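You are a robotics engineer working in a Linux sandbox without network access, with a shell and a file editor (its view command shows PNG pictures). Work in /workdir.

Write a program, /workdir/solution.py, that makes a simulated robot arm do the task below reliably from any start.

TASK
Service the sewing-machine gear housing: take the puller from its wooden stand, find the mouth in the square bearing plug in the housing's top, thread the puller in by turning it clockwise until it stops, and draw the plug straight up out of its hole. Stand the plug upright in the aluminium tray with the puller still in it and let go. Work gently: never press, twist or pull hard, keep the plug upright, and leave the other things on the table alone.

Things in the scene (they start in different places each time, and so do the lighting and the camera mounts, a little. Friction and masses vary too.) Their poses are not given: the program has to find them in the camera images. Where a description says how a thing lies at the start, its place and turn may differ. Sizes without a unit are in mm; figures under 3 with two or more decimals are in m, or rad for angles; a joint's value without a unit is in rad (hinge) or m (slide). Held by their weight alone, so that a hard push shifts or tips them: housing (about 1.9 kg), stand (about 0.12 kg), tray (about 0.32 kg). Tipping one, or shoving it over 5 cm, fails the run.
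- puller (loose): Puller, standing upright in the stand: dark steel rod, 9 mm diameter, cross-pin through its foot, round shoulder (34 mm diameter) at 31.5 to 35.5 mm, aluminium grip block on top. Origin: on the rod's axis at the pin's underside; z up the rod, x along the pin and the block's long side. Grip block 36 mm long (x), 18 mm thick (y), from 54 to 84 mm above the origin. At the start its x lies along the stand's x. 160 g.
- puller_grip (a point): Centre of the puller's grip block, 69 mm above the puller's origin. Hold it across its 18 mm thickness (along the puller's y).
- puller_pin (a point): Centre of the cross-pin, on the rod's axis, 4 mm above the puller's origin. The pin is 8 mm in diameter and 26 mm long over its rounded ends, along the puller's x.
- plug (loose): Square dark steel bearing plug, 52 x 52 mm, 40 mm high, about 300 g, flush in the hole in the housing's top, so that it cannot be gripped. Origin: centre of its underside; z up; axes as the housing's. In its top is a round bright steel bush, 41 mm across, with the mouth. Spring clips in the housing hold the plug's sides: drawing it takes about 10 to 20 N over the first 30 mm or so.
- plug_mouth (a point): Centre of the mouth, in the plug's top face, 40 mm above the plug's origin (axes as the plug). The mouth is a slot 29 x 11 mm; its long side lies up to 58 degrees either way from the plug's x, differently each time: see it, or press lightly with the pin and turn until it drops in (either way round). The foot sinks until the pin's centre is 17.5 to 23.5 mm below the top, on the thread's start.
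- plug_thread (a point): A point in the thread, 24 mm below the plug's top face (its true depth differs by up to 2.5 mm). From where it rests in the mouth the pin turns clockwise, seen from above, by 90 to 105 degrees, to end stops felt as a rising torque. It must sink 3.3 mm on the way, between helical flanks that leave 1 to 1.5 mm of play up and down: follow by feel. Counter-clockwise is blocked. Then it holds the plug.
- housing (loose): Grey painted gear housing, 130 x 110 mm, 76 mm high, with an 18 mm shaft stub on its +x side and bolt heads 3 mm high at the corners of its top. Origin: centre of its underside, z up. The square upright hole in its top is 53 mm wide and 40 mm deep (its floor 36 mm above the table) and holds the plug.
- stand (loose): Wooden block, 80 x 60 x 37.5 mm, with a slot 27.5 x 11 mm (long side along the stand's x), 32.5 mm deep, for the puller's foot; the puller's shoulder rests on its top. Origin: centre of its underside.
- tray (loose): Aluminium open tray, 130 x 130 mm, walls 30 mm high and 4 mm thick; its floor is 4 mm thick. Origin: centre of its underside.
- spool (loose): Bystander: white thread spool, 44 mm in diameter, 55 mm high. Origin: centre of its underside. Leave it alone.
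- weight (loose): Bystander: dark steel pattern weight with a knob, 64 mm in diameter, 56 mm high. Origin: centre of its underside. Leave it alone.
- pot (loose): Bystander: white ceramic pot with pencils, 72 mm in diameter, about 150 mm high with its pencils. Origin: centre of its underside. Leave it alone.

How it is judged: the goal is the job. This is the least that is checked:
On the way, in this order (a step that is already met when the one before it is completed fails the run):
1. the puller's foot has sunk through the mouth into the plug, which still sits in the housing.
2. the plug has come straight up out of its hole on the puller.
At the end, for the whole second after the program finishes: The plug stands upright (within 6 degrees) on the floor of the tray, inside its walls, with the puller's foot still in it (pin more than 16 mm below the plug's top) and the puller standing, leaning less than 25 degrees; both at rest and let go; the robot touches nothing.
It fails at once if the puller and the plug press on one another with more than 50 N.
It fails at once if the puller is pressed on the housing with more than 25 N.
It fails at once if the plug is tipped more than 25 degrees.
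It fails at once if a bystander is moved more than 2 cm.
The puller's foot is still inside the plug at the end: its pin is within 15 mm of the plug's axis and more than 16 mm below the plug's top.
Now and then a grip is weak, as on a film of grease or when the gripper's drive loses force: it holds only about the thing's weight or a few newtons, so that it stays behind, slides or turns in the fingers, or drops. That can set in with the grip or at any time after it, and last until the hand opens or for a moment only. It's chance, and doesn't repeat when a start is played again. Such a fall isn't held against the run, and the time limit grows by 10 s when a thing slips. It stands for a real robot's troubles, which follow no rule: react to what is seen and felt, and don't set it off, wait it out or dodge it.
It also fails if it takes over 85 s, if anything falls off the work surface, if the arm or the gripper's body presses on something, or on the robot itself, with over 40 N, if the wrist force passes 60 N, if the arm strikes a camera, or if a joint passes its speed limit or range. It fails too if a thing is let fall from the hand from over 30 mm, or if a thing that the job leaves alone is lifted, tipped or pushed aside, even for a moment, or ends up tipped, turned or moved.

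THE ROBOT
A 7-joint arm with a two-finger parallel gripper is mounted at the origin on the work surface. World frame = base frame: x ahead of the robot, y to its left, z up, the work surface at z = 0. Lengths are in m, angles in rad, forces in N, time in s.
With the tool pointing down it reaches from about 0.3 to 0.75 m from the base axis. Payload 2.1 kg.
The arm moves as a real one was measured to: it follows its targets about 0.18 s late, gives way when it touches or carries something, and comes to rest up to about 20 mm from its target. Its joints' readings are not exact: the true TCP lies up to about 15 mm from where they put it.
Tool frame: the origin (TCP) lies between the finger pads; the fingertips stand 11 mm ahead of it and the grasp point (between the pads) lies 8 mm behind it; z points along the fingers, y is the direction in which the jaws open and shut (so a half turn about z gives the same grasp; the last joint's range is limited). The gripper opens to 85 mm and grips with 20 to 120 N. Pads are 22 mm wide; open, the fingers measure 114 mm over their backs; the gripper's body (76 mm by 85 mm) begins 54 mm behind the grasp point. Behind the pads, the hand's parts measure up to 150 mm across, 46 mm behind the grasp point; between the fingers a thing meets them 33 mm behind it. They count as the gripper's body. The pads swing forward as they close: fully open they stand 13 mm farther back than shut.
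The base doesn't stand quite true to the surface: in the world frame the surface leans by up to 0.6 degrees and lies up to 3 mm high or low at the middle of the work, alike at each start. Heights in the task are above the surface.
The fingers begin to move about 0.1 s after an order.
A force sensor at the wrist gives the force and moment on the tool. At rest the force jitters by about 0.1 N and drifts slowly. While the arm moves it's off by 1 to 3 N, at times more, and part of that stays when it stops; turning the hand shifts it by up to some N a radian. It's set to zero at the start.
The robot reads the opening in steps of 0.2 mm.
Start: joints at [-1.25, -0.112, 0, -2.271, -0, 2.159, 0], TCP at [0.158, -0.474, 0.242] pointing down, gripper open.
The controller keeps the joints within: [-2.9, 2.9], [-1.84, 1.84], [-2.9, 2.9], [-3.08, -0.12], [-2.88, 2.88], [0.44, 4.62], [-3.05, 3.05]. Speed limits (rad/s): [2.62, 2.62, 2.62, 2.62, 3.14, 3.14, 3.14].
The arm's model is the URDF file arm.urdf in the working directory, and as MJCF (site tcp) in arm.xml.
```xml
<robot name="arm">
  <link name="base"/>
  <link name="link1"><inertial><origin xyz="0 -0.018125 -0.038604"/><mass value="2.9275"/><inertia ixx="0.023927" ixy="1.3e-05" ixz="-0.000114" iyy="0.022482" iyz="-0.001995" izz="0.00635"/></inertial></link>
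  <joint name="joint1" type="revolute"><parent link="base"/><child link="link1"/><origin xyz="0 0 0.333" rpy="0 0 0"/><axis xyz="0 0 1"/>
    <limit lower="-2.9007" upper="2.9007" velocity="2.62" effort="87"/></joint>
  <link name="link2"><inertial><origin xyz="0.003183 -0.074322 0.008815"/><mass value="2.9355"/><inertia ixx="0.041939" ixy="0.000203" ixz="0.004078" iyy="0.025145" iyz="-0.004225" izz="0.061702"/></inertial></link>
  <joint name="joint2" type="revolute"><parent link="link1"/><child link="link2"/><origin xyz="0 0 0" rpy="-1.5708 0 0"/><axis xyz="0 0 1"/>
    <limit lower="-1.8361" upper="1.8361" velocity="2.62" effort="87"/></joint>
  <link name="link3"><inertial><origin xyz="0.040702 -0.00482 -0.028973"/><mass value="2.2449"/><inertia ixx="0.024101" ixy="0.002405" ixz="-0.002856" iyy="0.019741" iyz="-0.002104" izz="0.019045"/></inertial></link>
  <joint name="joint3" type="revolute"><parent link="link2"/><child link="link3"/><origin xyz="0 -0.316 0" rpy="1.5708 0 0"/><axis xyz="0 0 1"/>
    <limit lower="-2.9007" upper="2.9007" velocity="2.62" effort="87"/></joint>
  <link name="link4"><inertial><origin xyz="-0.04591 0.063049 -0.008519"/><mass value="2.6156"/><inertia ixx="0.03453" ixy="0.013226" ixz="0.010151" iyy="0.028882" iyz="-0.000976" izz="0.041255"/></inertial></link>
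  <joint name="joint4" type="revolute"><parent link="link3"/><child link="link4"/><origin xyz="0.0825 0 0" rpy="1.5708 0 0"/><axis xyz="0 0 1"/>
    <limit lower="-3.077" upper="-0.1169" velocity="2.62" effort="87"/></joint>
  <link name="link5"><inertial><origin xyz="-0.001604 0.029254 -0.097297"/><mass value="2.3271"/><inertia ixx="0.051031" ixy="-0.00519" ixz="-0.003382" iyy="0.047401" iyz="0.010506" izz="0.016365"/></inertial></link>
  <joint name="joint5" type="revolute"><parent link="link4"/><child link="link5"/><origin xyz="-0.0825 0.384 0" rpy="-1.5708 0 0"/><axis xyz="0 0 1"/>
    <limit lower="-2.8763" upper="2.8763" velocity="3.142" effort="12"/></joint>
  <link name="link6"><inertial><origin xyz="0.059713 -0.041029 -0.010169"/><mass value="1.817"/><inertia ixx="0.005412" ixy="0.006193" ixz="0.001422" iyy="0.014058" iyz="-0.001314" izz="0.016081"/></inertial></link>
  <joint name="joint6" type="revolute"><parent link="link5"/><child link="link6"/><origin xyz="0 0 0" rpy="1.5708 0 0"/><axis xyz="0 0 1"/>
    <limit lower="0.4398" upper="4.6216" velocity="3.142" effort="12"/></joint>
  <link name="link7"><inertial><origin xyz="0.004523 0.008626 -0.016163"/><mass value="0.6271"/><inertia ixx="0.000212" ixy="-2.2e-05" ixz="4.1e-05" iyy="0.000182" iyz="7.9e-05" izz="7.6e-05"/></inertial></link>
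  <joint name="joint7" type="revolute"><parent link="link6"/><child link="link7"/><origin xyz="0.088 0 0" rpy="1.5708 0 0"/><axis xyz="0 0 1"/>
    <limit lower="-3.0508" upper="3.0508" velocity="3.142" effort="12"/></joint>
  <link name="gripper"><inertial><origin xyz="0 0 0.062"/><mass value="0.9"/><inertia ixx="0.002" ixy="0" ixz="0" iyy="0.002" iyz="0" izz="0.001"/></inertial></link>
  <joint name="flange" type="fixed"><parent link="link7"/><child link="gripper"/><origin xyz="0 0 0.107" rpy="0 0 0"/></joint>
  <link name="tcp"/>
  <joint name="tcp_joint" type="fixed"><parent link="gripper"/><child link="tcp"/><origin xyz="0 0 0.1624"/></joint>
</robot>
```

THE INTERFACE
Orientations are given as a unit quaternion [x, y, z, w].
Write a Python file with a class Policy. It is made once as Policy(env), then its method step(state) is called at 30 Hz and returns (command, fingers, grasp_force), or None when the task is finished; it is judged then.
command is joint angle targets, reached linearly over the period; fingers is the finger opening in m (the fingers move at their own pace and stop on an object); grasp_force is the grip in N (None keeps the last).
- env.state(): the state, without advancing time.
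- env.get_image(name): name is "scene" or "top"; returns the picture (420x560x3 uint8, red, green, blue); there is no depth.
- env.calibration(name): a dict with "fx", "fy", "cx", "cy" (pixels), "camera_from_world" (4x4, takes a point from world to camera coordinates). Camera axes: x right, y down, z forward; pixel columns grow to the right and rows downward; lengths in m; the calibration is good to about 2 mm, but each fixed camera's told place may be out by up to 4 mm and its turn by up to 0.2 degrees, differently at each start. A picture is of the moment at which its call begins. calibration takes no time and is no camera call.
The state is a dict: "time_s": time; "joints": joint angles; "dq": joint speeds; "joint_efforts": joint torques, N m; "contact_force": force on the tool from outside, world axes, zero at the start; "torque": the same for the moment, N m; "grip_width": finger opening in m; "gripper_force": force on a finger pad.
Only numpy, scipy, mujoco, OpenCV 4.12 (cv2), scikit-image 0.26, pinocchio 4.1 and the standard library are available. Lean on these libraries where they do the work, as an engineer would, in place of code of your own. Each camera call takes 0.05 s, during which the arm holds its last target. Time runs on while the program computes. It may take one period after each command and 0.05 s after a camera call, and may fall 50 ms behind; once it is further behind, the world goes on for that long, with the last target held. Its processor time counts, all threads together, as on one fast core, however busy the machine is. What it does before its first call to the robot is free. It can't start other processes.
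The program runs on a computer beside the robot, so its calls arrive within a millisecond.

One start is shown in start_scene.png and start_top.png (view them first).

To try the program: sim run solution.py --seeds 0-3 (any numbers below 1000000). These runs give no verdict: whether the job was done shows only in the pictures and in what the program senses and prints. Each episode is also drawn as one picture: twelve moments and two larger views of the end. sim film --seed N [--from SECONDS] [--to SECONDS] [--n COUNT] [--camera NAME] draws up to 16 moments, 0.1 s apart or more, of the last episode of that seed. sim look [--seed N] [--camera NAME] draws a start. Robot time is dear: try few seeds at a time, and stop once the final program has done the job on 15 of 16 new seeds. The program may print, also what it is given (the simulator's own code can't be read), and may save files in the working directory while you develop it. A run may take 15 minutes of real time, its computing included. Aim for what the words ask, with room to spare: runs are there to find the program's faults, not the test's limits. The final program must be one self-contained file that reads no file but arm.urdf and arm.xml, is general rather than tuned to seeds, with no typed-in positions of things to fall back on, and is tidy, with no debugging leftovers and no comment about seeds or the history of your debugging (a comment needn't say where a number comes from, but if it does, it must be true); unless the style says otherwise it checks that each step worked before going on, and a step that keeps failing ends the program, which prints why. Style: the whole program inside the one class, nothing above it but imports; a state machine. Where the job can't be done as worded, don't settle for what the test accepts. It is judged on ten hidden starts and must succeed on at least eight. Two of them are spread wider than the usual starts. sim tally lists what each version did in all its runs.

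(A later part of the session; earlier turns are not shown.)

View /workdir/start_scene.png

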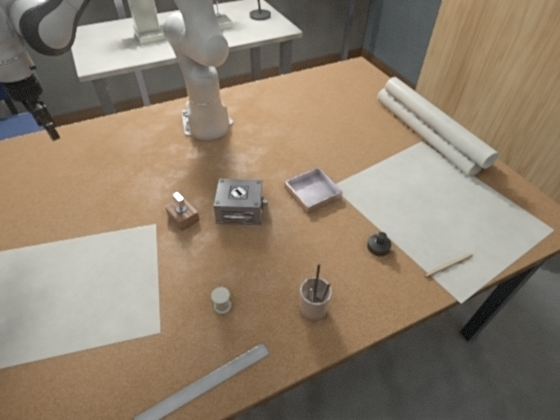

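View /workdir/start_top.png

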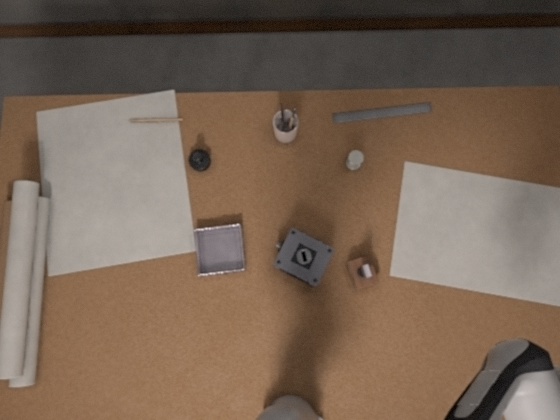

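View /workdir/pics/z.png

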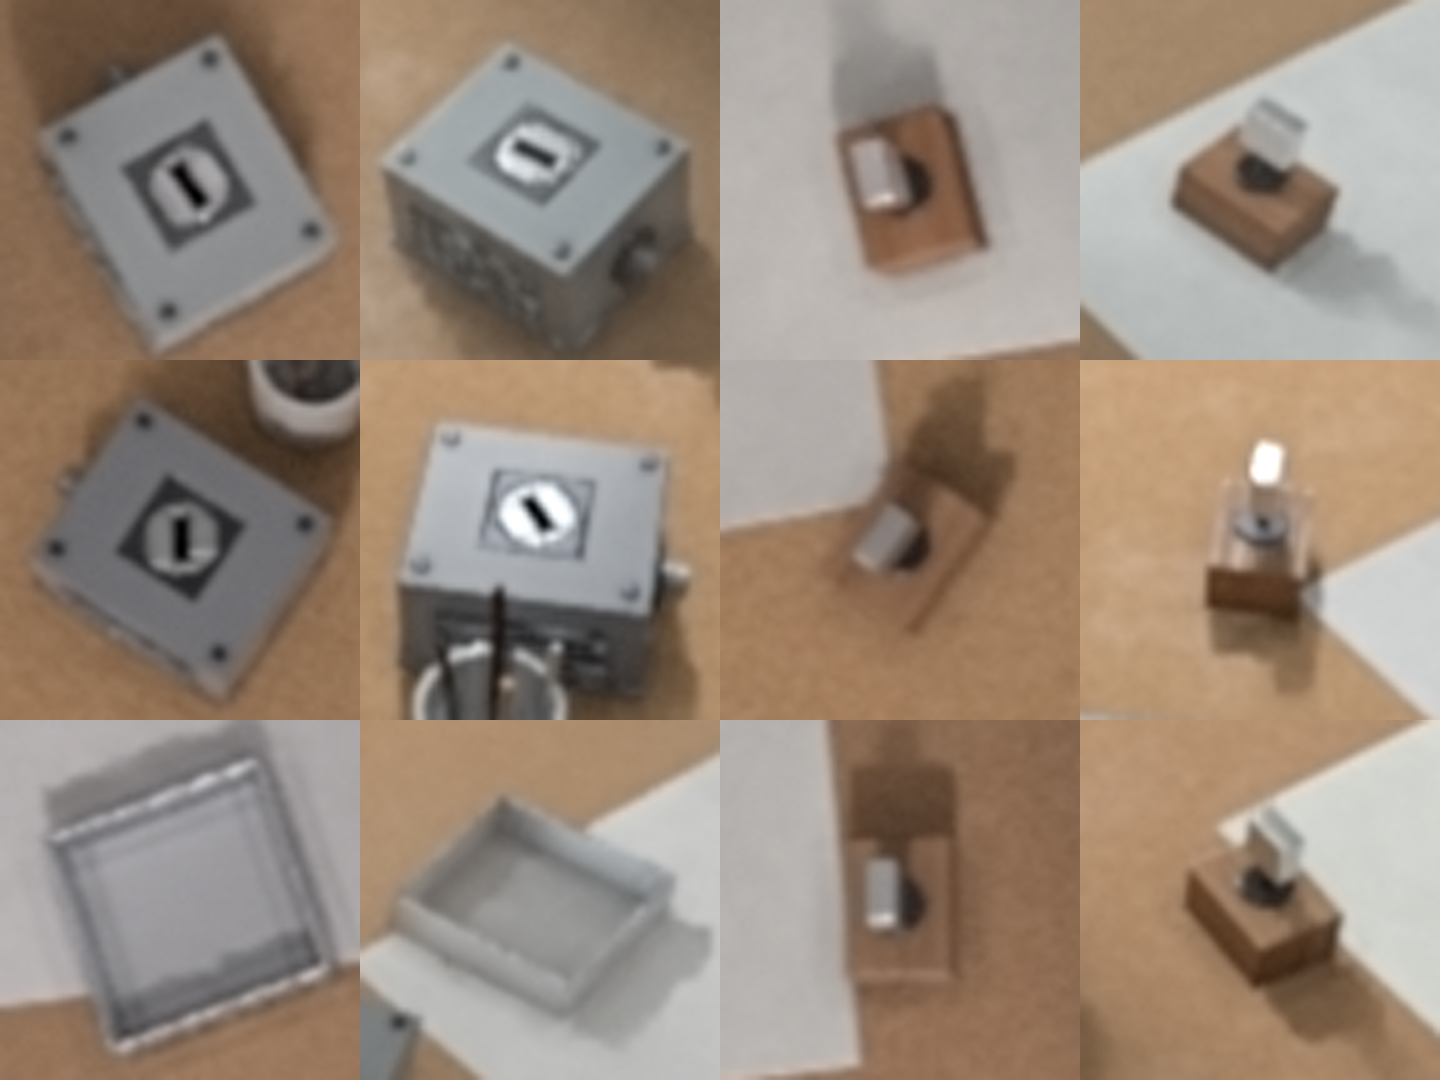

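```bash
cd /workdir; cat > dev/vis.py <<'E'
import cv2, mujoco, numpy as np
from scipy import ndimage, optimize
from scipy.spatial.transform import Rotation

class Vis:
    CAMERAS = ("scene", "top")
    # Parts are (shape, length, width, bottom, top) in mm.
    HOUSING = [("box", 130, 110, 0, 76), ("box", 52, 52, 76, 76.1), ("cylinder", 41, 41, 76.1, 76.2)]
    MOUTH = [("box", 29, 11, 76, 76.1)]
    STAND = [("box", 80, 60, 0, 37.5), ("cylinder", 34, 34, 37.5, 41.5), ("box", 36, 18, 60, 90)]
    TRAY = [("box", 130, 130, 0, 30), ("box", 122, 122, 30, 30.1)]
    AREA = (0.15, 0.85, -0.62, 0.62)
    CELL = 0.003

    def project(self, camera, points):
        p = np.asarray(points) @ self.lens[camera][:, :3].T + self.lens[camera][:, 3]
        return p[..., :2] / p[..., 2:]

    def eye(self, camera):
        return -np.linalg.solve(self.lens[camera][:, :3], self.lens[camera][:, 3])

    def plan_view(self, camera, image, corner, cell, shape):
        to_world = np.array([[cell, 0, corner[0]], [0, cell, corner[1]], [0, 0, corner[2]], [0, 0, 1]])
        return cv2.warpPerspective(image, self.lens[camera] @ to_world, shape,
                                   flags=cv2.INTER_CUBIC | cv2.WARP_INVERSE_MAP, borderMode=cv2.BORDER_REPLICATE)

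    @staticmethod
    def tone(image):
        log = np.log(image.astype(np.float32) + 25)
        mix = np.array([[1 / 3, 1 / 3, 1 / 3], [1, 0, -1], [1, -2, 1]], np.float32)
        return cv2.transform(log, mix)

    @staticmethod
    def tensor(tone):
        gx, gy = (cv2.Scharr(tone, -1, *d, scale=1 / 32) for d in ((1, 0), (0, 1)))
        add = np.ones((1, 3), np.float32)
        return [cv2.transform(a * b, add) for a, b in ((gx, gx), (gx, gy), (gy, gy))]

    def search(self, parts, tones, taken=(), period=np.pi):
        x0, x1, y0, y1 = self.AREA
        xs, ys = np.arange(x0, x1, self.CELL), np.arange(y0, y1, self.CELL)
        yaws = np.arange(0, period, np.radians(6))
        score = np.zeros((len(yaws), len(ys), len(xs)), np.float32)
        for part in parts:
            field = 0
            for camera, tone in tones.items():
                xx, xy, yy = self.tensor(self.plan_view(camera, tone, (x0, y0, part[4] / 1000), self.CELL, (len(xs), len(ys))))
                field = field + np.dstack([xx - yy, 2 * xy]) / (xx + yy + 0.03 ** 2)[..., None]
            field = cv2.split(cv2.GaussianBlur(field, (0, 0), 0.7))
            points, tangents = self.rim(part, part[4])
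            for k, yaw in enumerate(yaws):
                cells = np.rint(points @ self.turn(yaw).T / self.CELL).astype(int)[:, :2]
                reach = abs(cells).max()
                normal = 2 * (np.arctan2(tangents[:, 1], tangents[:, 0]) + yaw) + np.pi
                for layer, weights in zip(field, (np.cos(normal), np.sin(normal))):
                    kernel = np.zeros((2 * reach + 1,) * 2, np.float32)
                    np.add.at(kernel, (cells[:, 1] + reach, cells[:, 0] + reach), weights / len(cells))
                    score[k] += cv2.filter2D(layer, -1, kernel)
        score /= len(parts) * len(tones)
        for centre, radius in taken:
            score[:, np.hypot(xs - centre[0], ys[:, None] - centre[1]) < radius] = -1
        k, j, i = np.unravel_index(score.argmax(), score.shape)
        best=score[k,j,i]
        score[:, np.hypot(xs - xs[i], ys[:, None] - ys[j]) < .03] = -1
        return np.array([xs[i], ys[j], 0, yaws[k]]), best, score.max()

    @staticmethod
    def turn(yaw):
        c, s = np.cos(yaw), np.sin(yaw)
        return np.array([[c, -s, 0], [s, c, 0], [0, 0, 1]])

    @staticmethod
    def rim(part, height):
        shape, length, width = part[:3]
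        if shape == "cylinder":
            a = np.linspace(0, 2 * np.pi, int(1.5 * length), endpoint=False)
            flat, along = np.c_[np.cos(a), np.sin(a)] * length / 2, np.c_[-np.sin(a), np.cos(a)]
        else:
            corners = np.array([[1, 1], [-1, 1], [-1, -1], [1, -1]]) * [length / 2, width / 2]
            flat, along = [], []
            for a, b in zip(corners, np.roll(corners, -1, 0)):
                side = np.linalg.norm(b - a)
                for s in np.linspace(2, side - 2, int(side / 2)):
                    flat.append(a + (b - a) * s / side)
                    along.append((b - a) / side)
        return np.c_[flat, np.full(len(flat), height)] / 1000, np.c_[along, np.zeros(len(flat))]

    def visible_edges(self, parts, pose, camera):
        eye = (self.eye(camera) - pose[:3]) @ self.turn(pose[3])
        edges, geoms = [], ""
        for part in parts:
            shape, length, width, bottom, top = part
            size = (length, width, top - bottom) if shape == "box" else (length, top - bottom)
            geoms += '<geom type="%s" pos="0 0 %g" size="%s"/>' % (shape, (bottom + top) / 2000, " ".join(str(s / 2000) for s in size))
            edges.append(self.rim(part, top))
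            if top - bottom > 1:
                edges.append(self.rim(part, bottom))
            if shape == "box":
                posts = np.array([[1, 1], [-1, 1], [-1, -1], [1, -1]]) * [length / 2, width / 2]
            else:
                posts = np.outer([1, -1], [-eye[1], eye[0]]) / np.hypot(*eye[:2]) * length / 2
            for z in np.arange(bottom + 2, top - 1, 2):
                edges.append((np.c_[posts, np.full(len(posts), z)] / 1000, np.tile([0, 0, 1], (len(posts), 1))))
        points, tangents = (np.vstack(e) for e in zip(*edges))
        model = mujoco.MjModel.from_xml_string(f"<mujoco><worldbody>{geoms}</worldbody></mujoco>")
        data = mujoco.MjData(model)
        mujoco.mj_kinematics(model, data)
        hits = np.array([mujoco.mj_ray(model, data, eye, p - eye, None, 1, -1, None) for p in points])
        seen = (hits < 0) | (hits > 0.999)
        return points[seen], tangents[seen]

    def refine(self, parts, pose, tones, free=(0, 1, 3)):
        views = [(c, self.tensor(t), *self.visible_edges(parts, pose, c)) for c, t in tones.items()]
        unit = np.diag([0.001, 0.001, 0.001, 0.02])[list(free)]
        def cost(step):
            p = pose + step @ unit
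            R=self.turn(p[3]); total = 0
            for camera, tensor, points, tangents in views:
                uv = self.project(camera, points @ R.T + p[:3])
                d = self.project(camera, (points + 1e-3 * tangents) @ R.T + p[:3]) - uv
                nx, ny = (d[:, ::-1] * [-1, 1] / np.linalg.norm(d, axis=1)[:, None]).T
                at = uv.astype(np.float32)[None]
                xx, xy, yy = (cv2.remap(t, at, None, cv2.INTER_CUBIC)[0] for t in tensor)
                g = np.sqrt(np.maximum(xx * nx * nx + 2 * xy * nx * ny + yy * ny * ny, 0))
                total += np.mean(g / (g + 0.1))
            return -total / len(views)
        n = len(free)
        fit = optimize.minimize(cost, np.zeros(n), method="Nelder-Mead", options=dict(initial_simplex=np.vstack([-np.ones(n), 2 * np.eye(n)]), xatol=0.05, fatol=1e-4))
        return pose + fit.x @ unit, -fit.fun

    def setcal(self,cal):
        self.lens={n:np.array([[c['fx'],0,c['cx']],[0,c['fy'],c['cy']],[0,0,1]])@np.array(c['camera_from_world'])[:3] for n,c in cal.items()}
    def overlay(self,cam,img,parts,pose,r=36,k=4):
        P,_=self.visible_edges(parts,pose,cam)
        uv=self.project(cam,P@self.turn(pose[3]).T+pose[:3]); c=uv.mean(0).round()
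        im=cv2.resize(cv2.getRectSubPix(img.astype('uint8'),(2*r+1,2*r+1),tuple(c))[...,::-1],None,fx=k,fy=k,interpolation=cv2.INTER_CUBIC)
        for p in (uv-c+r+.5)*k: cv2.circle(im,(int(p[0]),int(p[1])),0,(0,255,0))
        return im
E
cat > dev/t1.py <<'E'
import pickle,time,sys
sys.path.insert(0,'dev')
from vis import *
cv2.setNumThreads(1)
np.set_printoptions(precision=4,suppress=True,linewidth=200)
rows=[]
for i in range(16):
  d=pickle.load(open(f'data/s{i}.pkl','rb'));v=Vis();v.setcal(d['cal'])
  im={n:np.mean(d['img'][n][:2],0) for n in v.CAMERAS};T={n:v.tone(im[n]) for n in im}
  t=time.time();taken=[];row=[]
  for nm,parts,per in(('H',v.HOUSING,np.pi),('T',v.TRAY,np.pi/2),('S',v.STAND,np.pi)):
    p,s,s2=v.search(parts,T,taken,per);taken.append((p,.09))
    R={c:v.refine(parts,p,{c:T[c]}) for c in T}
    print(i,nm,p,'%.2f %.2f'%(s,s2),(R['scene'][0]-R['top'][0])*[1e3,1e3,1e3,57.3],'%.2f %.2f'%(R['scene'][1],R['top'][1]),'%.2f'%(time.time()-t))
    row+=[v.overlay(c,im[c],parts,R[c][0],r=40 if nm!='S' else 24,k=3 if nm!='S' else 5)[:243,:243] for c in T]
  rows.append(np.hstack(row))
cv2.imwrite('pics/z.png',np.vstack([rows[i] for i in (0,3,7,9,12,13)]))
E
python3 dev/t1.py
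```

View /workdir/pics/z.png

```text
0 H [ 0.525  -0.056   0.      0.5236] 0.54 0.31 [-12.3036   1.6914   0.      -0.7895] 0.49 0.56 0.82
0 T [ 0.546  -0.317   0.      0.3142] 0.63 0.38 [-10.9054  -4.385    0.      -0.3051] 0.53 0.49 1.18
0 S [0.537  0.406  0.     0.3142] 0.45 0.24 [-11.3996   4.5513   0.       2.3667] 0.56 0.60 1.99
1 H [0.636  0.088  0.     1.0472] 0.62 0.24 [ 3.7629 -6.8312  0.     -1.5097] 0.57 0.55 0.77
1 T [0.603  0.283  0.     1.2566] 0.69 0.43 [ 4.6056 -6.9867  0.      0.1451] 0.64 0.59 1.13
1 S [ 0.432  -0.38    0.      2.9322] 0.46 0.26 [ 1.4409 -5.7573  0.     -1.259 ] 0.57 0.53 1.91
2 H [0.528  0.019  0.     0.5236] 0.65 0.31 [-6.8002  2.8752  0.     -0.9206] 0.53 0.57 0.74
2 T [ 0.603  -0.257   0.      0.4189] 0.74 0.42 [-5.3752 -0.7     0.     -0.2397] 0.61 0.51 1.08
2 S [0.534 0.376 0.    0.   ] 0.51 0.26 [-7.5105  2.8556  0.     -2.7251] 0.57 0.60 1.86
3 H [0.492  0.025  0.     0.8378] 0.74 0.25 [-2.0504  2.6295  0.     -0.6635] 0.55 0.56 0.75
3 T [ 0.492  -0.251   0.      1.3614] 0.72 0.50 [-1.376   4.026   0.     -0.8048] 0.64 0.56 1.08
3 S [0.552  0.229  0.     0.1047] 0.53 0.24 [-1.2865  0.9913  0.     -2.777 ] 0.61 0.51 1.84
4 H [ 0.555  -0.077   0.      0.5236] 0.73 0.22 [-2.6097  2.7864  0.     -0.9975] 0.49 0.57 0.72
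4 T [0.585  0.232  0.     0.4189] 0.65 0.37 [-3.6505  3.0113  0.     -0.1042] 0.45 0.62 1.05
4 S [ 0.483 -0.341  0.     0.   ] 0.53 0.25 [-4.4579 -0.3955  0.     -0.5817] 0.49 0.55 1.80
5 H [0.567  0.115  0.     0.6283] 0.68 0.28 [-2.1306 -0.5602  0.      1.5684] 0.56 0.53 0.73
5 T [0.498  0.373  0.     1.4661] 0.72 0.41 [-1.2463 -2.9863  0.      1.149 ] 0.63 0.55 1.06
5 S [ 0.495  -0.368   0.      3.0369] 0.51 0.25 [-2.7253 -1.8543  0.      0.0419] 0.60 0.52 1.80
6 H [0.489 0.043 0.    0.733] 0.74 0.22 [0.8705 2.5549 0.     1.2909] 0.55 0.55 0.73
6 T [0.63   0.196  0.     1.2566] 0.68 0.36 [2.198  1.1698 0.     0.3097] 0.49 0.51 1.06
6 S [ 0.546  -0.341   0.      2.5133] 0.50 0.24 [-1.2495  2.1747  0.      1.2121] 0.59 0.49 1.80
7 H [0.564  0.139  0.     0.6283] 0.70 0.22 [-2.3089  3.3574  0.      0.4457] 0.50 0.55 0.71
7 T [0.486  0.382  0.     0.4189] 0.51 0.34 [-3.1688  9.4911  0.     -0.618 ] 0.35 0.47 1.04
7 S [ 0.402  -0.353   0.      3.0369] 0.47 0.25 [-8.776   3.4788  0.      0.6757] 0.54 0.54 1.80
8 H [0.522  0.013  0.     0.9425] 0.70 0.23 [4.6973 1.431  0.     1.7804] 0.52 0.54 0.75
8 T [0.582  0.205  0.     1.3614] 0.64 0.31 [ 4.4395 -3.6455  0.     -0.2559] 0.45 0.48 1.08
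8 S [ 0.381 -0.191  0.     0.   ] 0.46 0.24 [3.8215 2.8771 0.     2.938 ] 0.47 0.52 1.83
9 H [0.618  0.04   0.     0.9425] 0.57 0.30 [-11.0626   2.9877   0.      -0.2589] 0.52 0.53 0.74
9 T [ 0.588  -0.227   0.      1.4661] 0.74 0.48 [-7.1861  4.8381  0.      3.1546] 0.59 0.50 1.08
9 S [0.438  0.247  0.     2.5133] 0.38 0.26 [-10.6707   1.5032   0.       1.0398] 0.50 0.47 1.84
10 H [ 0.582  -0.023   0.      0.6283] 0.70 0.26 [ 0.7288  4.6496  0.     -1.7055] 0.47 0.49 0.77
10 T [ 0.501  -0.359   0.      1.2566] 0.71 0.38 [ 0.3867  3.4627  0.     -0.0686] 0.53 0.54 1.12
10 S [0.555  0.385  0.     0.4189] 0.52 0.26 [-0.2049  4.72    0.      1.6566] 0.51 0.48 1.90
11 H [ 0.471  -0.116   0.      0.5236] 0.72 0.30 [ 0.0296 -1.1375  0.     -0.8268] 0.50 0.59 0.81
11 T [ 0.621  -0.305   0.      0.1047] 0.68 0.32 [ 0.4788 -3.2542  0.     -0.1758] 0.57 0.48 1.15
11 S [0.456  0.37   0.     0.4189] 0.48 0.27 [ 0.1475 -1.649   0.      1.8252] 0.54 0.54 1.93
12 H [0.627  0.118  0.     0.6283] 0.74 0.21 [ 3.9393 -2.7994  0.     -0.3351] 0.53 0.53 0.79
12 T [ 0.486 -0.386  0.     0.   ] 0.53 0.39 [ 1.9336 -5.1818  0.      1.5681] 0.39 0.34 1.14
12 S [0.381  0.313  0.     2.8274] 0.46 0.25 [ 3.3931 -3.1469  0.     -0.746 ] 0.55 0.57 1.95
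13 H [0.498  0.076  0.     0.6283] 0.70 0.27 [-5.5717 -0.9276  0.      0.4994] 0.53 0.57 0.75
13 T [ 0.528 -0.242  0.     0.   ] 0.74 0.42 [-0.3113  2.8724  0.      1.0383] 0.56 0.44 1.10
13 S [0.384 0.412 0.    0.   ] 0.44 0.25 [-2.3476 -1.9173  0.     -2.8942] 0.52 0.46 1.88
14 H [ 0.621  -0.068   0.      1.0472] 0.73 0.23 [-0.653  -1.2319  0.      1.2984] 0.49 0.55 0.77
14 T [ 0.417  -0.353   0.      1.3614] 0.63 0.47 [ 1.0759 -1.4652  0.      0.229 ] 0.45 0.50 1.11
14 S [0.588 0.346 0.    0.   ] 0.41 0.25 [-1.0636  0.8519  0.     -1.1102] 0.45 0.57 1.92
15 H [0.657  0.064  0.     0.5236] 0.72 0.24 [ 0.8429 -1.2324  0.     -1.4378] 0.51 0.50 0.74
15 T [ 0.498  -0.389   0.      1.4661] 0.55 0.40 [ 0.7443  0.5789  0.     -0.7733] 0.41 0.35 1.07
15 S [0.495 0.265 0.    0.   ] 0.52 0.24 [-1.6513  0.7362  0.     -0.6854] 0.58 0.41 1.85
```

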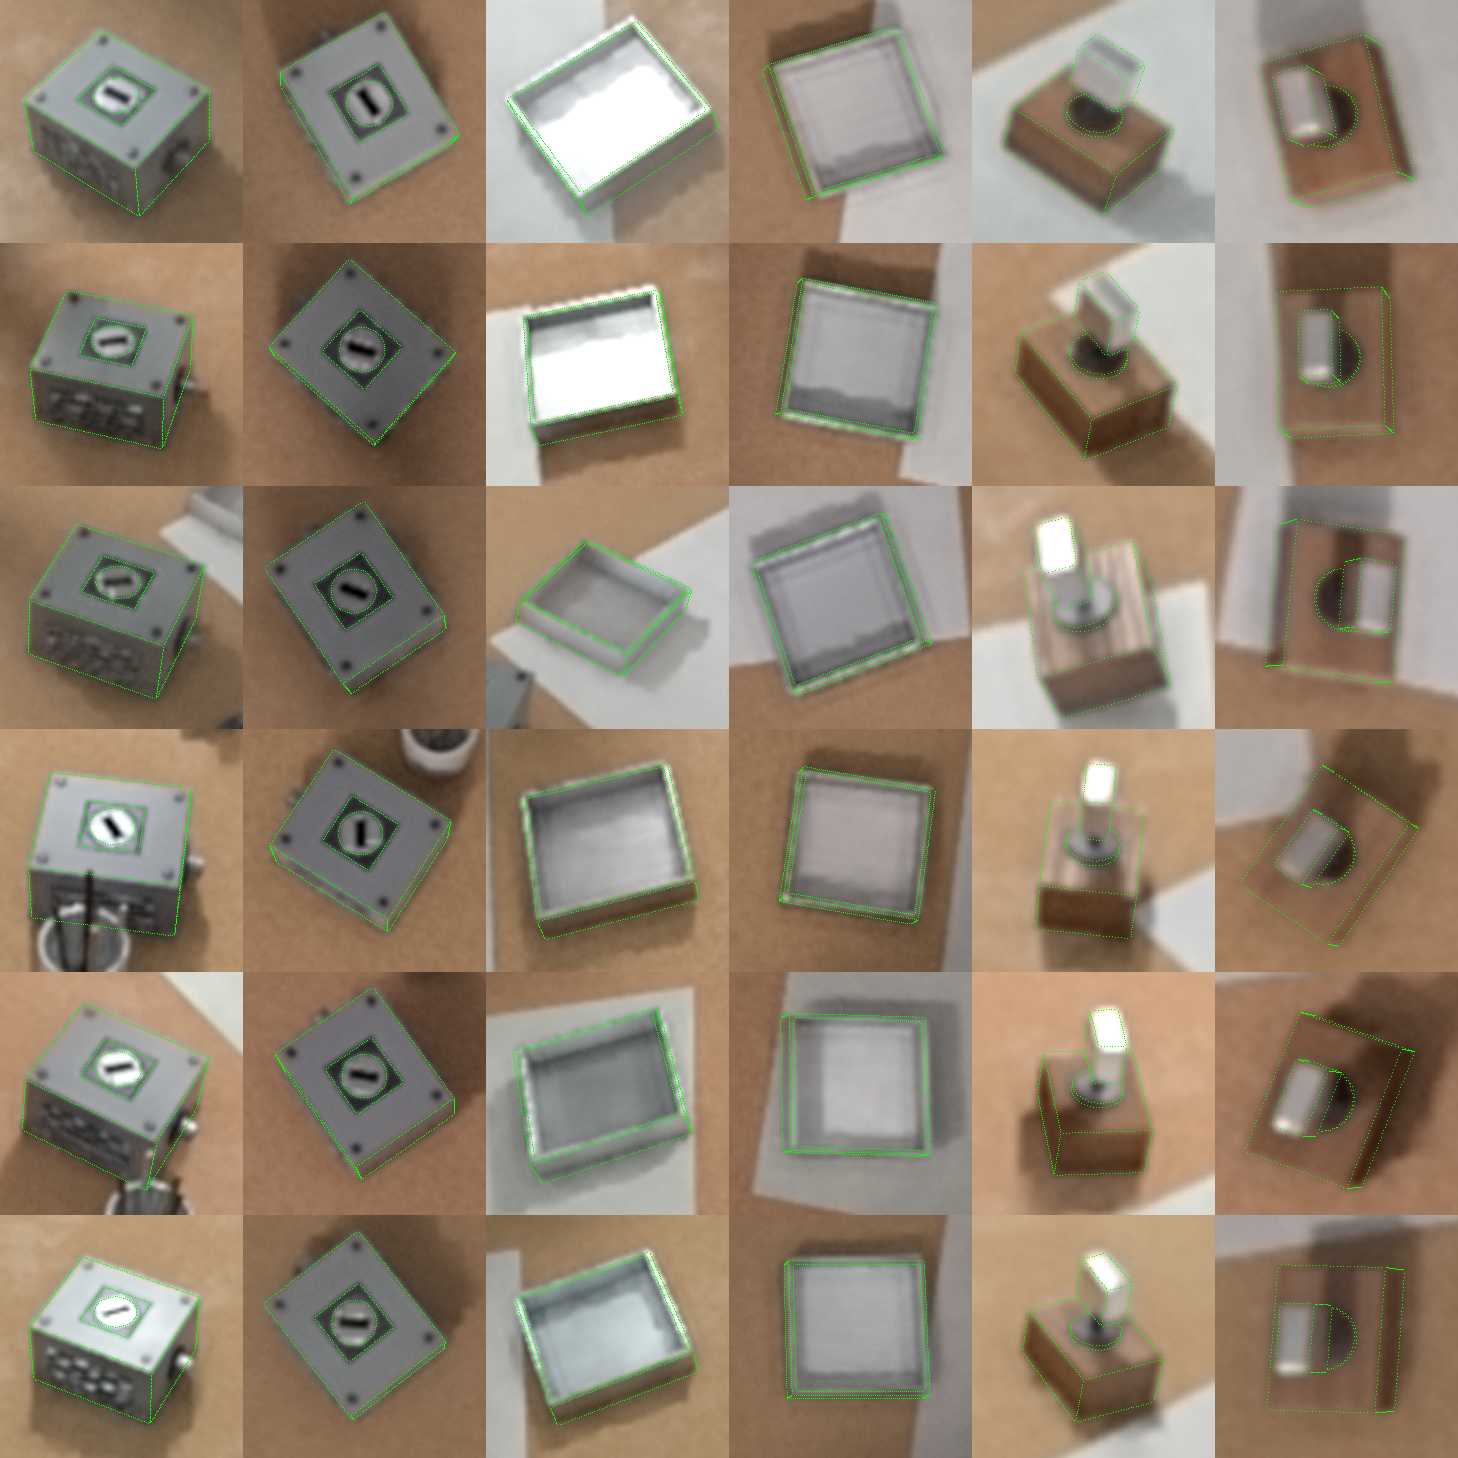

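```bash
cd /workdir; cat > dev/base.py <<'E'
import pickle
class Base(Vis):
    DT=1/30
    def __init__(s,env):
        cv2.setNumThreads(1)
        s.env=env; s.m=mujoco.MjModel.from_xml_path('arm.xml'); s.d=mujoco.MjData(s.m)
        s.log=[];s.pics=[];s.gen=None;s.w=.085;s.f=40;s.tag=''
    def fk(s,q):
        s.d.qpos[:]=q;mujoco.mj_kinematics(s.m,s.d);mujoco.mj_comPos(s.m,s.d)
        J=np.zeros((6,7));mujoco.mj_jacSite(s.m,s.d,J[:3],J[3:],0)
        return s.d.site_xpos[0].copy(),s.d.site_xmat[0].reshape(3,3).copy(),J
    def ik(s,p,q):
        R=s.turn(p[3])@np.diag([1,-1,-1]);q=q.copy();I=[0,1,3,4,5,6]
        for _ in range(4):
            x,r,J=s.fk(q);e=np.r_[p[:3]-x,Rotation.from_matrix(R@r.T).as_rotvec()]
            q[I]+=np.linalg.solve(J[:,I],e)
        return q
    def move(s,p,T,lin=False,stop=None):
        a=s.p.copy();n=int(T*30)
        for i in range(1,n+1):
            u=i/n
            if not lin:u=u**3*(10-15*u+6*u*u)
            s.p=a+(np.array(p)-a)*u;s.q=s.ik(s.p,s.q);yield
            if stop and stop():return
    def wait(s,T):
        for _ in range(int(T*30)):yield
    def snap(s,tag):
        im={n:s.env.get_image(n) for n in s.CAMERAS};s.pics.append((tag,s.env.state(),im));return im
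    def step(s,st):
        s.st=st
        if s.gen is None:
            s.cal={n:s.env.calibration(n) for n in s.CAMERAS};s.setcal(s.cal)
            s.q=np.array(st['joints']);x,r,_=s.fk(s.q);s.p=np.r_[x,np.arctan2(r[1,0],r[0,0])];s.gen=s.run()
        try: next(s.gen)
        except StopIteration:
            pickle.dump(dict(log=s.log,pics=s.pics,cal=s.cal),open('/workdir/data/%s.pkl'%s.NAME,'wb'));return None
        s.log.append(dict(st,cmd=s.q.copy(),p=s.p.copy(),tag=s.tag))
        return s.q,s.w,s.f
E
cat > dev/e1_.py <<'E'
class Policy(Base):
    NAME='e1'
    def run(s):
        T={n:s.tone(i) for n,i in s.snap('start').items()}
        H=s.refine(s.HOUSING,s.search(s.HOUSING,T)[0],T)[0]
        S=s.refine(s.STAND,s.search(s.STAND,T,[(H,.09)])[0],T)[0];S[3]=(S[3]+np.pi/2)%np.pi-np.pi/2
        print(H,S)
        s.tag='go'
        yield from s.move([.45,-.2,.26,-.4],2)
        yield from s.move(S+[0,0,.26,0],2)
        yield from s.move(S+[0,0,.14,0],1.2);yield from s.wait(1);s.snap('open')
        s.w=.045;yield from s.wait(1);s.snap('half')
        s.w=0;yield from s.wait(1);s.snap('shut')
        for k in range(4):
            s.tag='ramp%d'%k;d=np.eye(4)[k]*(.02 if k<3 else .15)
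            yield from s.move(s.p+d,1.5,True);yield from s.wait(.6)
            yield from s.move(s.p-d,1.5,True);yield from s.wait(.6)
        s.tag='go2'
        P=np.r_[H[:3]+s.turn(H[3])@[.042,0,.14],0]
        yield from s.move(P,1.5);yield from s.wait(.7);s.snap('h')
        f0=s.st['contact_force'].copy();s.tag='down'
        yield from s.move(P-[0,0,.08,0],6,True,lambda:s.st['contact_force'][2]-f0[2]>12)
        s.tag='hold';yield from s.wait(1);s.snap('touch')
        s.tag='up';yield from s.move(s.p+[0,0,.03,0],2.5,True)
E
cat dev/vis.py dev/base.py dev/e1_.py > dev/e1.py; sim run dev/e1.py --seeds 3
cat > dev/plot.py <<'E'
import numpy as np,cv2
COL=[(0,0,220),(0,150,0),(220,0,0),(0,140,200),(180,0,180),(150,150,0),(0,0,0)]
def plot(t,panels,fn,tags=None,W=1700,H=190):
    out=[]
    for name,Y in panels:
        Y=np.array(Y,float).reshape(len(t),-1);im=np.full((H,W,3),255,'uint8');lo,hi=np.nanmin(Y),np.nanmax(Y);hi+=1e-9
        X=lambda a:60+(a-t[0])/(t[-1]-t[0])*(W-70);Yp=lambda a:H-16-(a-lo)/(hi-lo)*(H-30)
        def ticks(a,b,n):
            s=(b-a)/n;e=10**np.floor(np.log10(s));s=e*min([1,2,5,10],key=lambda m:abs(m*e-s));return np.arange(np.ceil(a/s),b/s)*s
        for v in ticks(lo,hi,6):cv2.line(im,(60,int(Yp(v))),(W,int(Yp(v))),(225,)*3);cv2.putText(im,'%.4g'%v,(2,int(Yp(v))+4),0,.4,(0,0,0))
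        for v in ticks(t[0],t[-1],25):cv2.line(im,(int(X(v)),0),(int(X(v)),H-14),(225,)*3);cv2.putText(im,'%.4g'%v,(int(X(v))-8,H-3),0,.4,(0,0,0))
        if tags:
            n=0
            for i in range(len(t)):
                if i==0 or tags[i]!=tags[i-1]:
                    cv2.line(im,(int(X(t[i])),0),(int(X(t[i])),H),(130,)*3);n+=1
                    if not out:cv2.putText(im,tags[i],(int(X(t[i])),26+12*(n%3)),0,.4,(0,0,0))
        for k in range(Y.shape[1]):cv2.polylines(im,[np.c_[X(t),Yp(Y[:,k])].astype('int32')],False,COL[k%7],1,cv2.LINE_AA)
        cv2.putText(im,name,(70,12),0,.5,(0,0,0));out.append(im)
    cv2.imwrite(fn,np.vstack(out))
E
cat > dev/a1.py <<'E'
import sys;sys.path.insert(0,'dev')
from e1 import *
from plot import plot
np.set_printoptions(precision=4,suppress=True,linewidth=200)
D=pickle.load(open('data/e1.pkl','rb'));b=Base(None);b.setcal(D['cal']);L=D['log'];g=lambda k:np.array([l[k] for l in L])
t=g('time_s');X=np.array([b.fk(q)[0] for q in g('joints')])
E=np.array([Rotation.from_matrix(b.fk(l['joints'])[1]@b.fk(l['cmd'])[1].T).as_rotvec() for l in L])
def grav(q):
    b.d.qpos[:]=q;mujoco.mj_forward(b.m,b.d);return b.d.qfrc_bias.copy()
G=np.array([grav(q) for q in g('joints')])
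plot(t,[('x-cmd mm',np.clip((X-g('p')[:,:3])*1e3,-25,25)),('rot deg',np.clip(E*57.3,-4,4)),('cmd-q mrad',np.clip((g('cmd')-g('joints'))*1e3,-50,50)),('v mm/s',np.clip(np.gradient(X,t,axis=0)*1e3,-30,30)),('F',g('contact_force')),('M',g('torque')),('eff-g',np.clip(g('joint_efforts')-G,-6,6))],'pics/p.png',list(g('tag')))
rows=[]
for c in b.CAMERAS:
  r=[]
  for tag,st,im in D['pics'][1:]:
    x,R,_=b.fk(st['joints']);uv=b.project(c,x);print(tag,x,st['grip_width'])
    i=cv2.resize(cv2.getRectSubPix(im[c],(81,101),tuple(uv-[0,10]))[...,::-1],None,fx=4.5,fy=4.5,interpolation=cv2.INTER_CUBIC);cv2.circle(i,(182,272),2,(0,255,0));r.append(i)
  rows.append(np.hstack(r))
cv2.imwrite('pics/z.png',np.vstack(rows))
E
python3 dev/a1.py
```

View /workdir/pics/z.png

View /workdir/pics/p.png

```text
seed 3: ran (38.28 s, 1.38 s of it while the program computed)
  peaks (forces smoothed over 0.04 s; joint_speed as a share of its limit): {'wrist_N': 14.06, 'joint_speed': 0.32}
  printed:
    [0.49222914 0.02336901 0.         0.86383557] [0.55308366 0.23109883 0.         0.0441403 ]
seed 3 drawn, picture: /workdir/pics/film_17_3.png
1 run
open [0.5529 0.232  0.1346] 0.085077
half [0.5529 0.232  0.1346] 0.044919
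shut [0.5529 0.232  0.1346] 0.0
h [0.523  0.0579 0.1328] 0.0
touch [0.5188 0.0573 0.0963] 0.0
open [0.5529 0.232  0.1346] 0.085077
half [0.5529 0.232  0.1346] 0.044919
shut [0.5529 0.232  0.1346] 0.0
h [0.523  0.0579 0.1328] 0.0
touch [0.5188 0.0573 0.0963] 0.0
```

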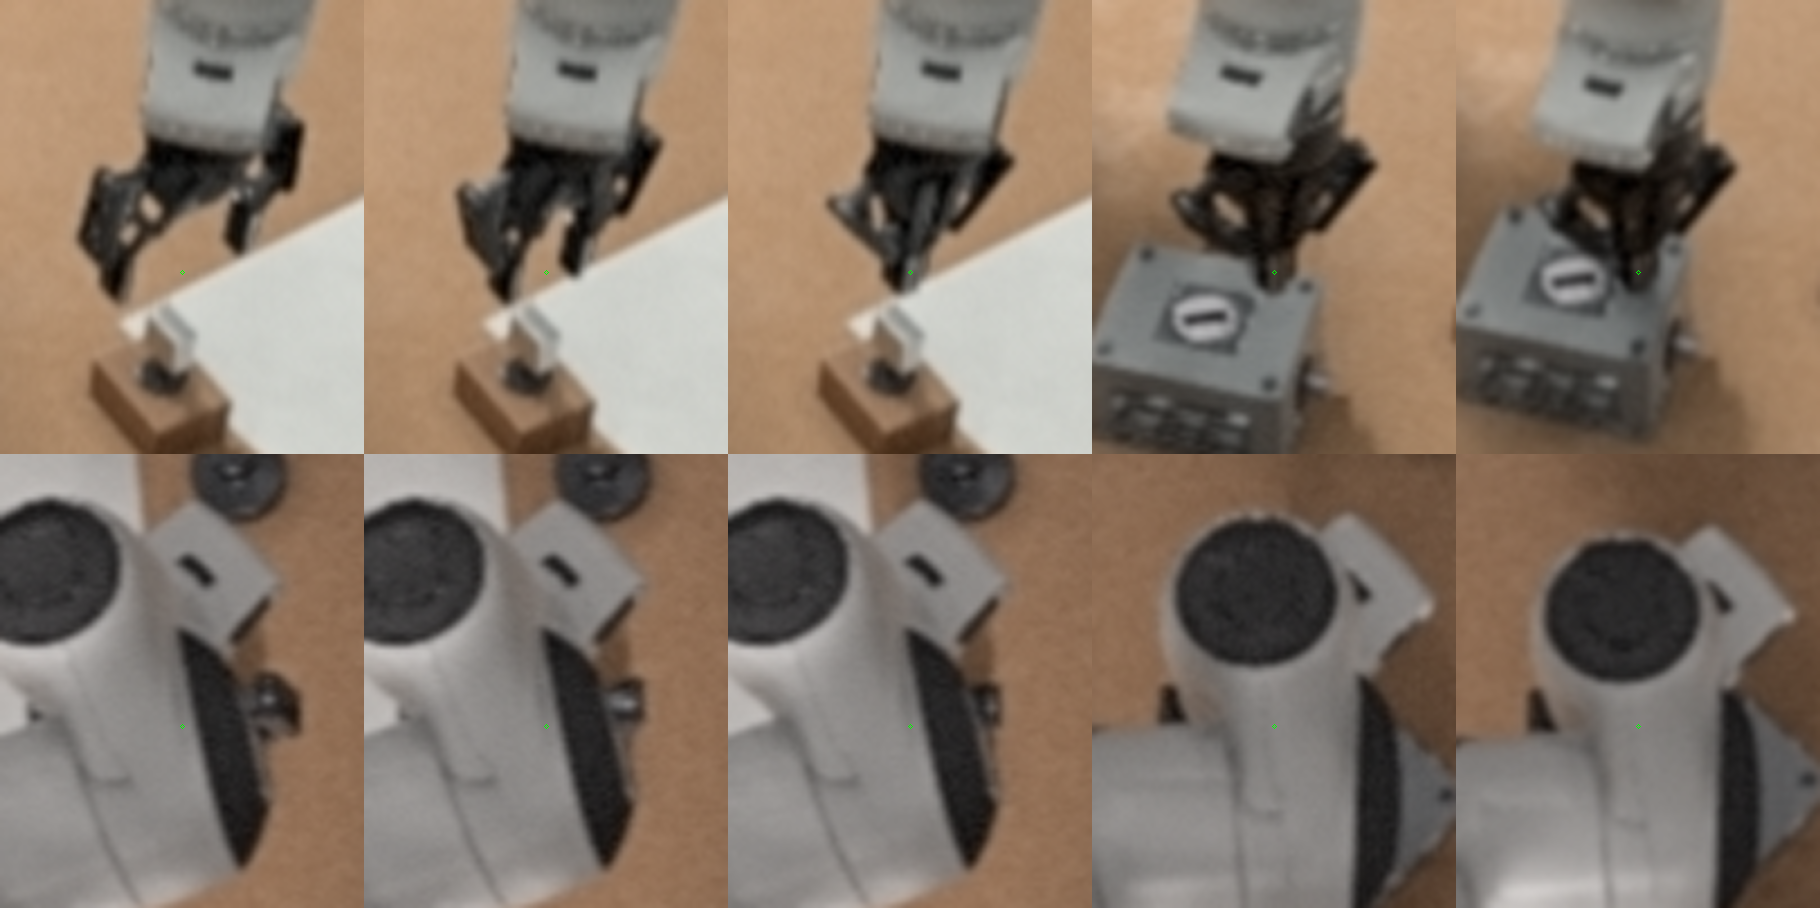

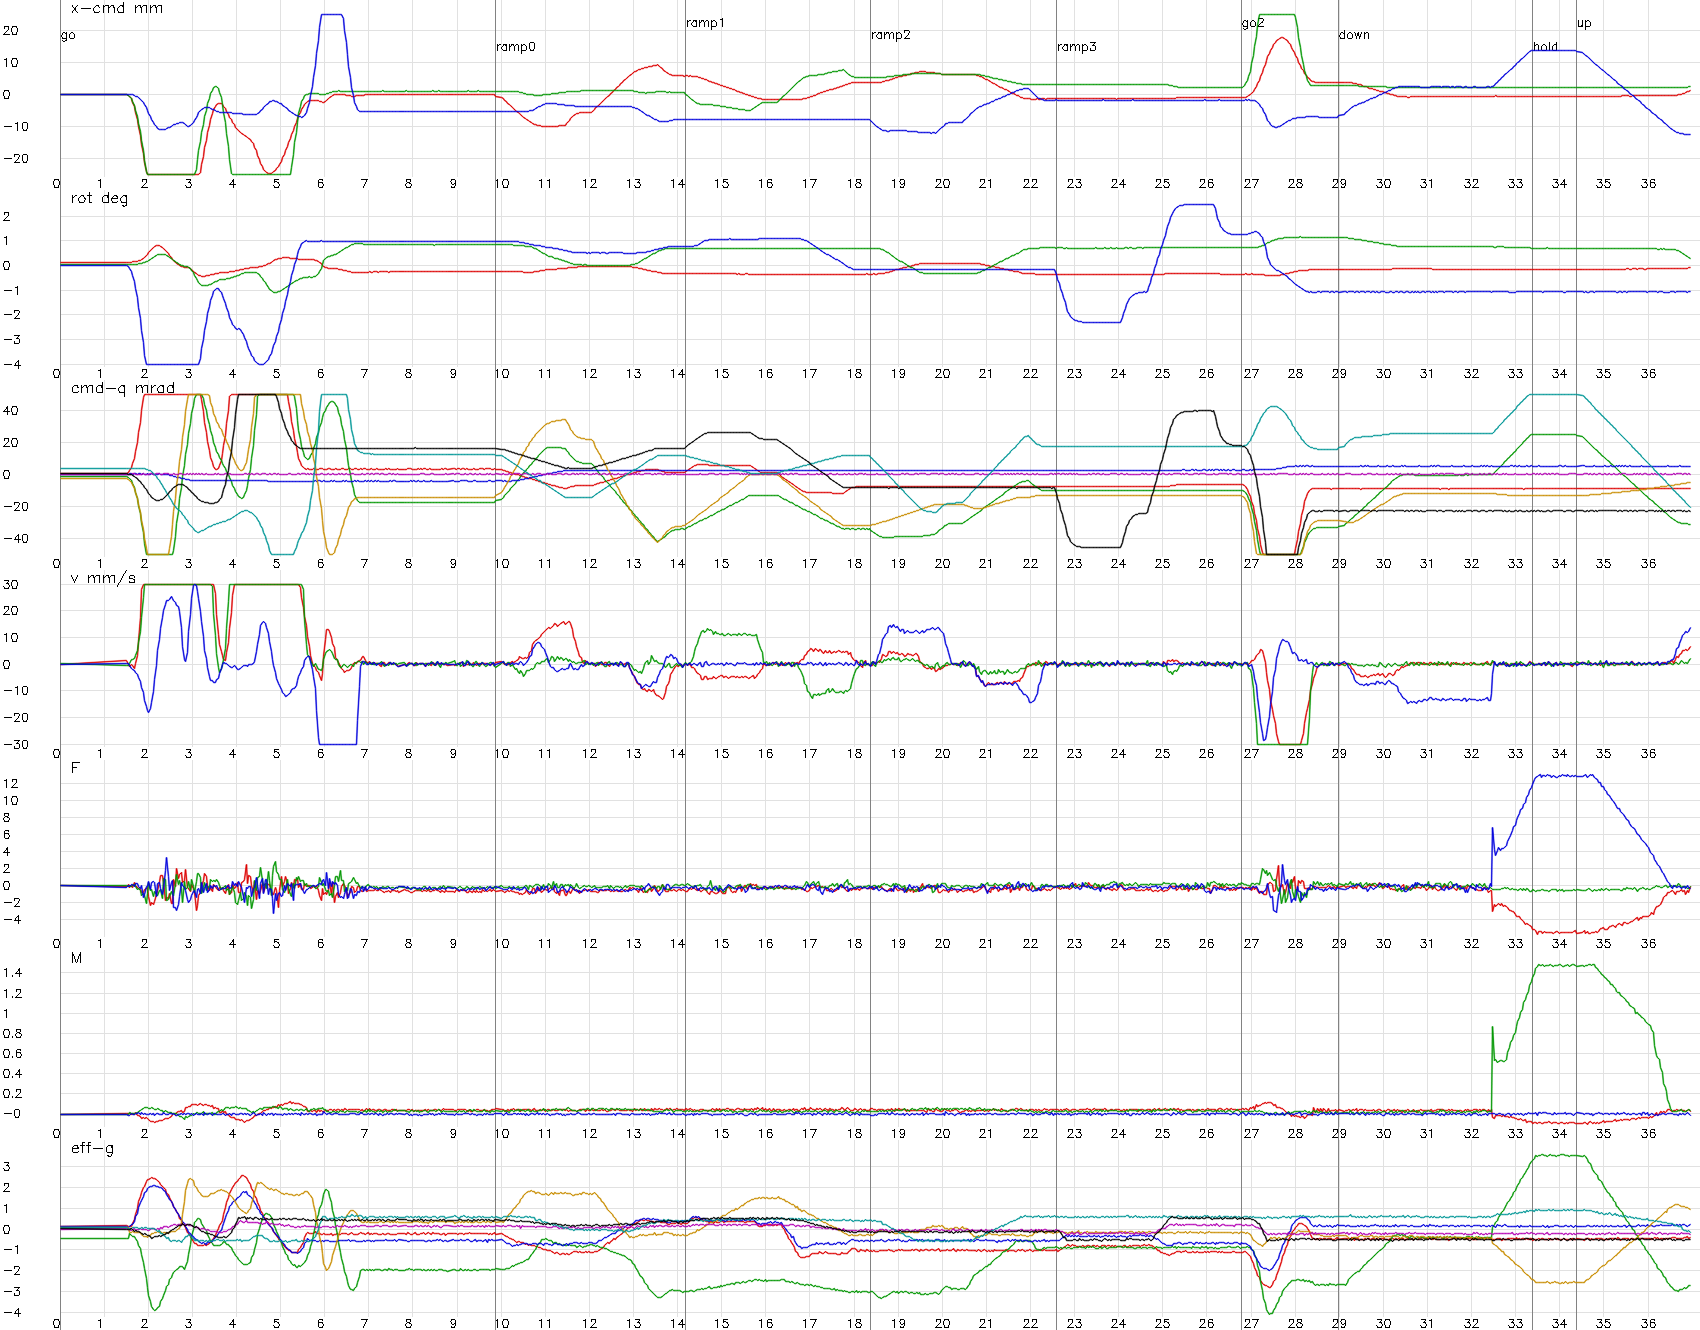

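```bash
cd /workdir; cat > dev/a2.py <<'E'
exec(open('dev/a1.py').read().split("plot(t,")[0])
Q=g('joints');C=g('cmd');V=g('dq');U=g('joint_efforts')-G;J=np.array([b.fk(q)[2] for q in Q])
i=np.where((t>7.2)&(t<9.5))[0];print('noise q',Q[i].std(0)*1e3,'dq',V[i].std(0),'u',U[i].std(0),'M',g('torque')[i].std(0),'F',g('contact_force')[i].std(0))
idx=np.arange(6,len(t))
for delay in (1,1.25,1.5,1.75,2,2.5,3):
    k=int(delay);f=delay-k;e=(1-f)*C[idx-k]+f*C[idx-k-1]-Q[idx]
    A=[]
    for n,i in enumerate(idx):
        j=J[i];A.append(np.c_[np.diag(e[n]),j[:3].T@j[:3]@e[n],j[3:].T@j[3:]@e[n],-np.diag(V[i]),-j[:3].T@j[:3]@V[i],-j[3:].T@j[3:]@V[i],np.eye(7),j[2]])
    A=np.vstack(A);y=U[idx].ravel();s=np.linalg.lstsq(A,y,rcond=None)[0];print(delay,(A@s-y).reshape(-1,7).std(0));print('   K',s[:9].round(1),'D',s[9:18].round(1),s[18:].round(2))
M=np.zeros((7,7));b.d.qpos[:]=Q[300];mujoco.mj_forward(b.m,b.d)
Vs=ndimage.gaussian_filter1d(np.gradient(Q,t,axis=0),1,axis=0);Ac=np.gradient(Vs,t,axis=0)
R=[]
for i in range(len(t)):
    b.d.qpos[:]=Q[i];b.d.qvel[:]=Vs[i];b.d.qacc[:]=Ac[i];mujoco.mj_inverse(b.m,b.d);R.append(L[i]['joint_efforts']-b.d.qfrc_inverse)
R=np.array(R)
for j in range(7):
    print(j,[('%.2f±%.2f'%(R[m,j].mean(),R[m,j].std()) if m.sum()>3 else '-') for a,c in((-2,-.2),(-.2,-.05),(-.05,-.008),(.008,.05),(.05,.2),(.2,2)) for m in [(Vs[:,j]>a)&(Vs[:,j]<c)&(t<32)]])
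i=np.argmin(abs(t-34));print(L[i]['contact_force'],L[i]['torque'])
E
python3 dev/a2.py
```

```text
noise q [0.0282 0.0279 0.0306 0.0292 0.0284 0.0332 0.0302] dq [0.0021 0.0016 0.0021 0.002  0.0019 0.002  0.0018] u [0.0254 0.0249 0.0259 0.027  0.024  0.0291 0.0244] M [0.0062 0.0073 0.0056] F [0.103  0.1106 0.1116]
1 [0.1824 0.2731 0.153  0.3151 0.1795 0.2086 0.0823]
   K [ 13.7  43.6  66.6  15.7 177.8  25.6  17.4 293.5   5.1] D [  2.4   8.2 -16.6   4.4   2.    3.5   2.5  42.4   0.8] [-0.18  1.58 -0.03 -1.39  0.03 -0.2   0.05  2.96]
1.25 [0.1674 0.2459 0.1364 0.2997 0.1708 0.2093 0.0765]
   K [ 17.   44.   65.2  16.4 169.8  25.6  17.  302.2   5.8] D [  2.8   8.  -15.4   4.5   1.8   3.3   2.3  41.5   0.8] [-0.16  1.47 -0.02 -1.3   0.04 -0.19  0.04  2.71]
1.5 [0.1509 0.2196 0.1192 0.2852 0.1616 0.2104 0.0711]
   K [ 20.7  44.2  63.6  17.2 160.7  25.5  16.5 310.8   6.5] D [  3.2   7.9 -14.1   4.7   1.6   3.1   2.1  40.6   0.9] [-0.13  1.35 -0.01 -1.2   0.04 -0.17  0.04  2.46]
1.75 [0.1331 0.1952 0.1021 0.2722 0.152  0.212  0.0662]
   K [ 25.   44.4  61.8  17.9 150.5  25.4  16.  319.2   7.2] D [  3.7   7.7 -12.6   4.8   1.4   2.9   1.9  39.5   1. ] [-0.1   1.25  0.   -1.11  0.04 -0.16  0.04  2.23]
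2 [0.1149 0.1735 0.087  0.2616 0.142  0.2139 0.0621]
   K [ 29.8  44.6  59.9  18.5 139.1  25.2  15.3 327.5   8.1] D [  4.2   7.6 -11.    4.8   1.2   2.6   1.7  38.3   1. ] [-0.07  1.15  0.01 -1.03  0.04 -0.15  0.04  2.  ]
2.5 [0.0907 0.1459 0.0751 0.2496 0.126  0.2171 0.0569]
   K [ 38.1  45.   56.7  19.5 118.5  24.9  14.2 340.2   9.5] D [ 4.7  7.2 -7.8  4.8  0.9  2.2  1.4 34.8  1.1] [-0.01  0.99  0.03 -0.9   0.05 -0.13  0.03  1.65]
3 [0.0974 0.1413 0.0932 0.2496 0.1109 0.2209 0.0552]
   K [ 46.9  45.3  53.4  20.2  95.9  24.5  13.  351.1  11. ] D [ 5.1  6.8 -4.2  4.7  0.6  1.7  1.  30.7  1.1] [ 0.04  0.87  0.05 -0.8   0.05 -0.12  0.03  1.36]
0 ['-1.36±0.13', '-1.20±0.12', '-1.15±0.07', '0.38±0.08', '0.54±0.17', '0.74±0.17']
1 ['-2.80±0.15', '-2.78±0.17', '-3.00±0.16', '-0.54±0.18', '-0.46±0.23', '-0.51±0.14']
2 ['-', '-', '-', '-', '-', '-']
3 ['-0.31±0.11', '-0.29±0.16', '-0.28±0.10', '1.77±0.11', '1.92±0.07', '1.93±0.08']
4 ['-', '-', '-', '-', '-', '-']
5 ['-', '-0.53±0.03', '-0.54±0.03', '0.59±0.03', '0.58±0.03', '0.55±0.02']
6 ['-0.50±0.03', '-0.51±0.03', '-0.51±0.03', '0.51±0.03', '0.52±0.03', '0.50±0.03']
[-5.6242 -0.449  12.9829] [-0.0968  1.488   0.0061]
```

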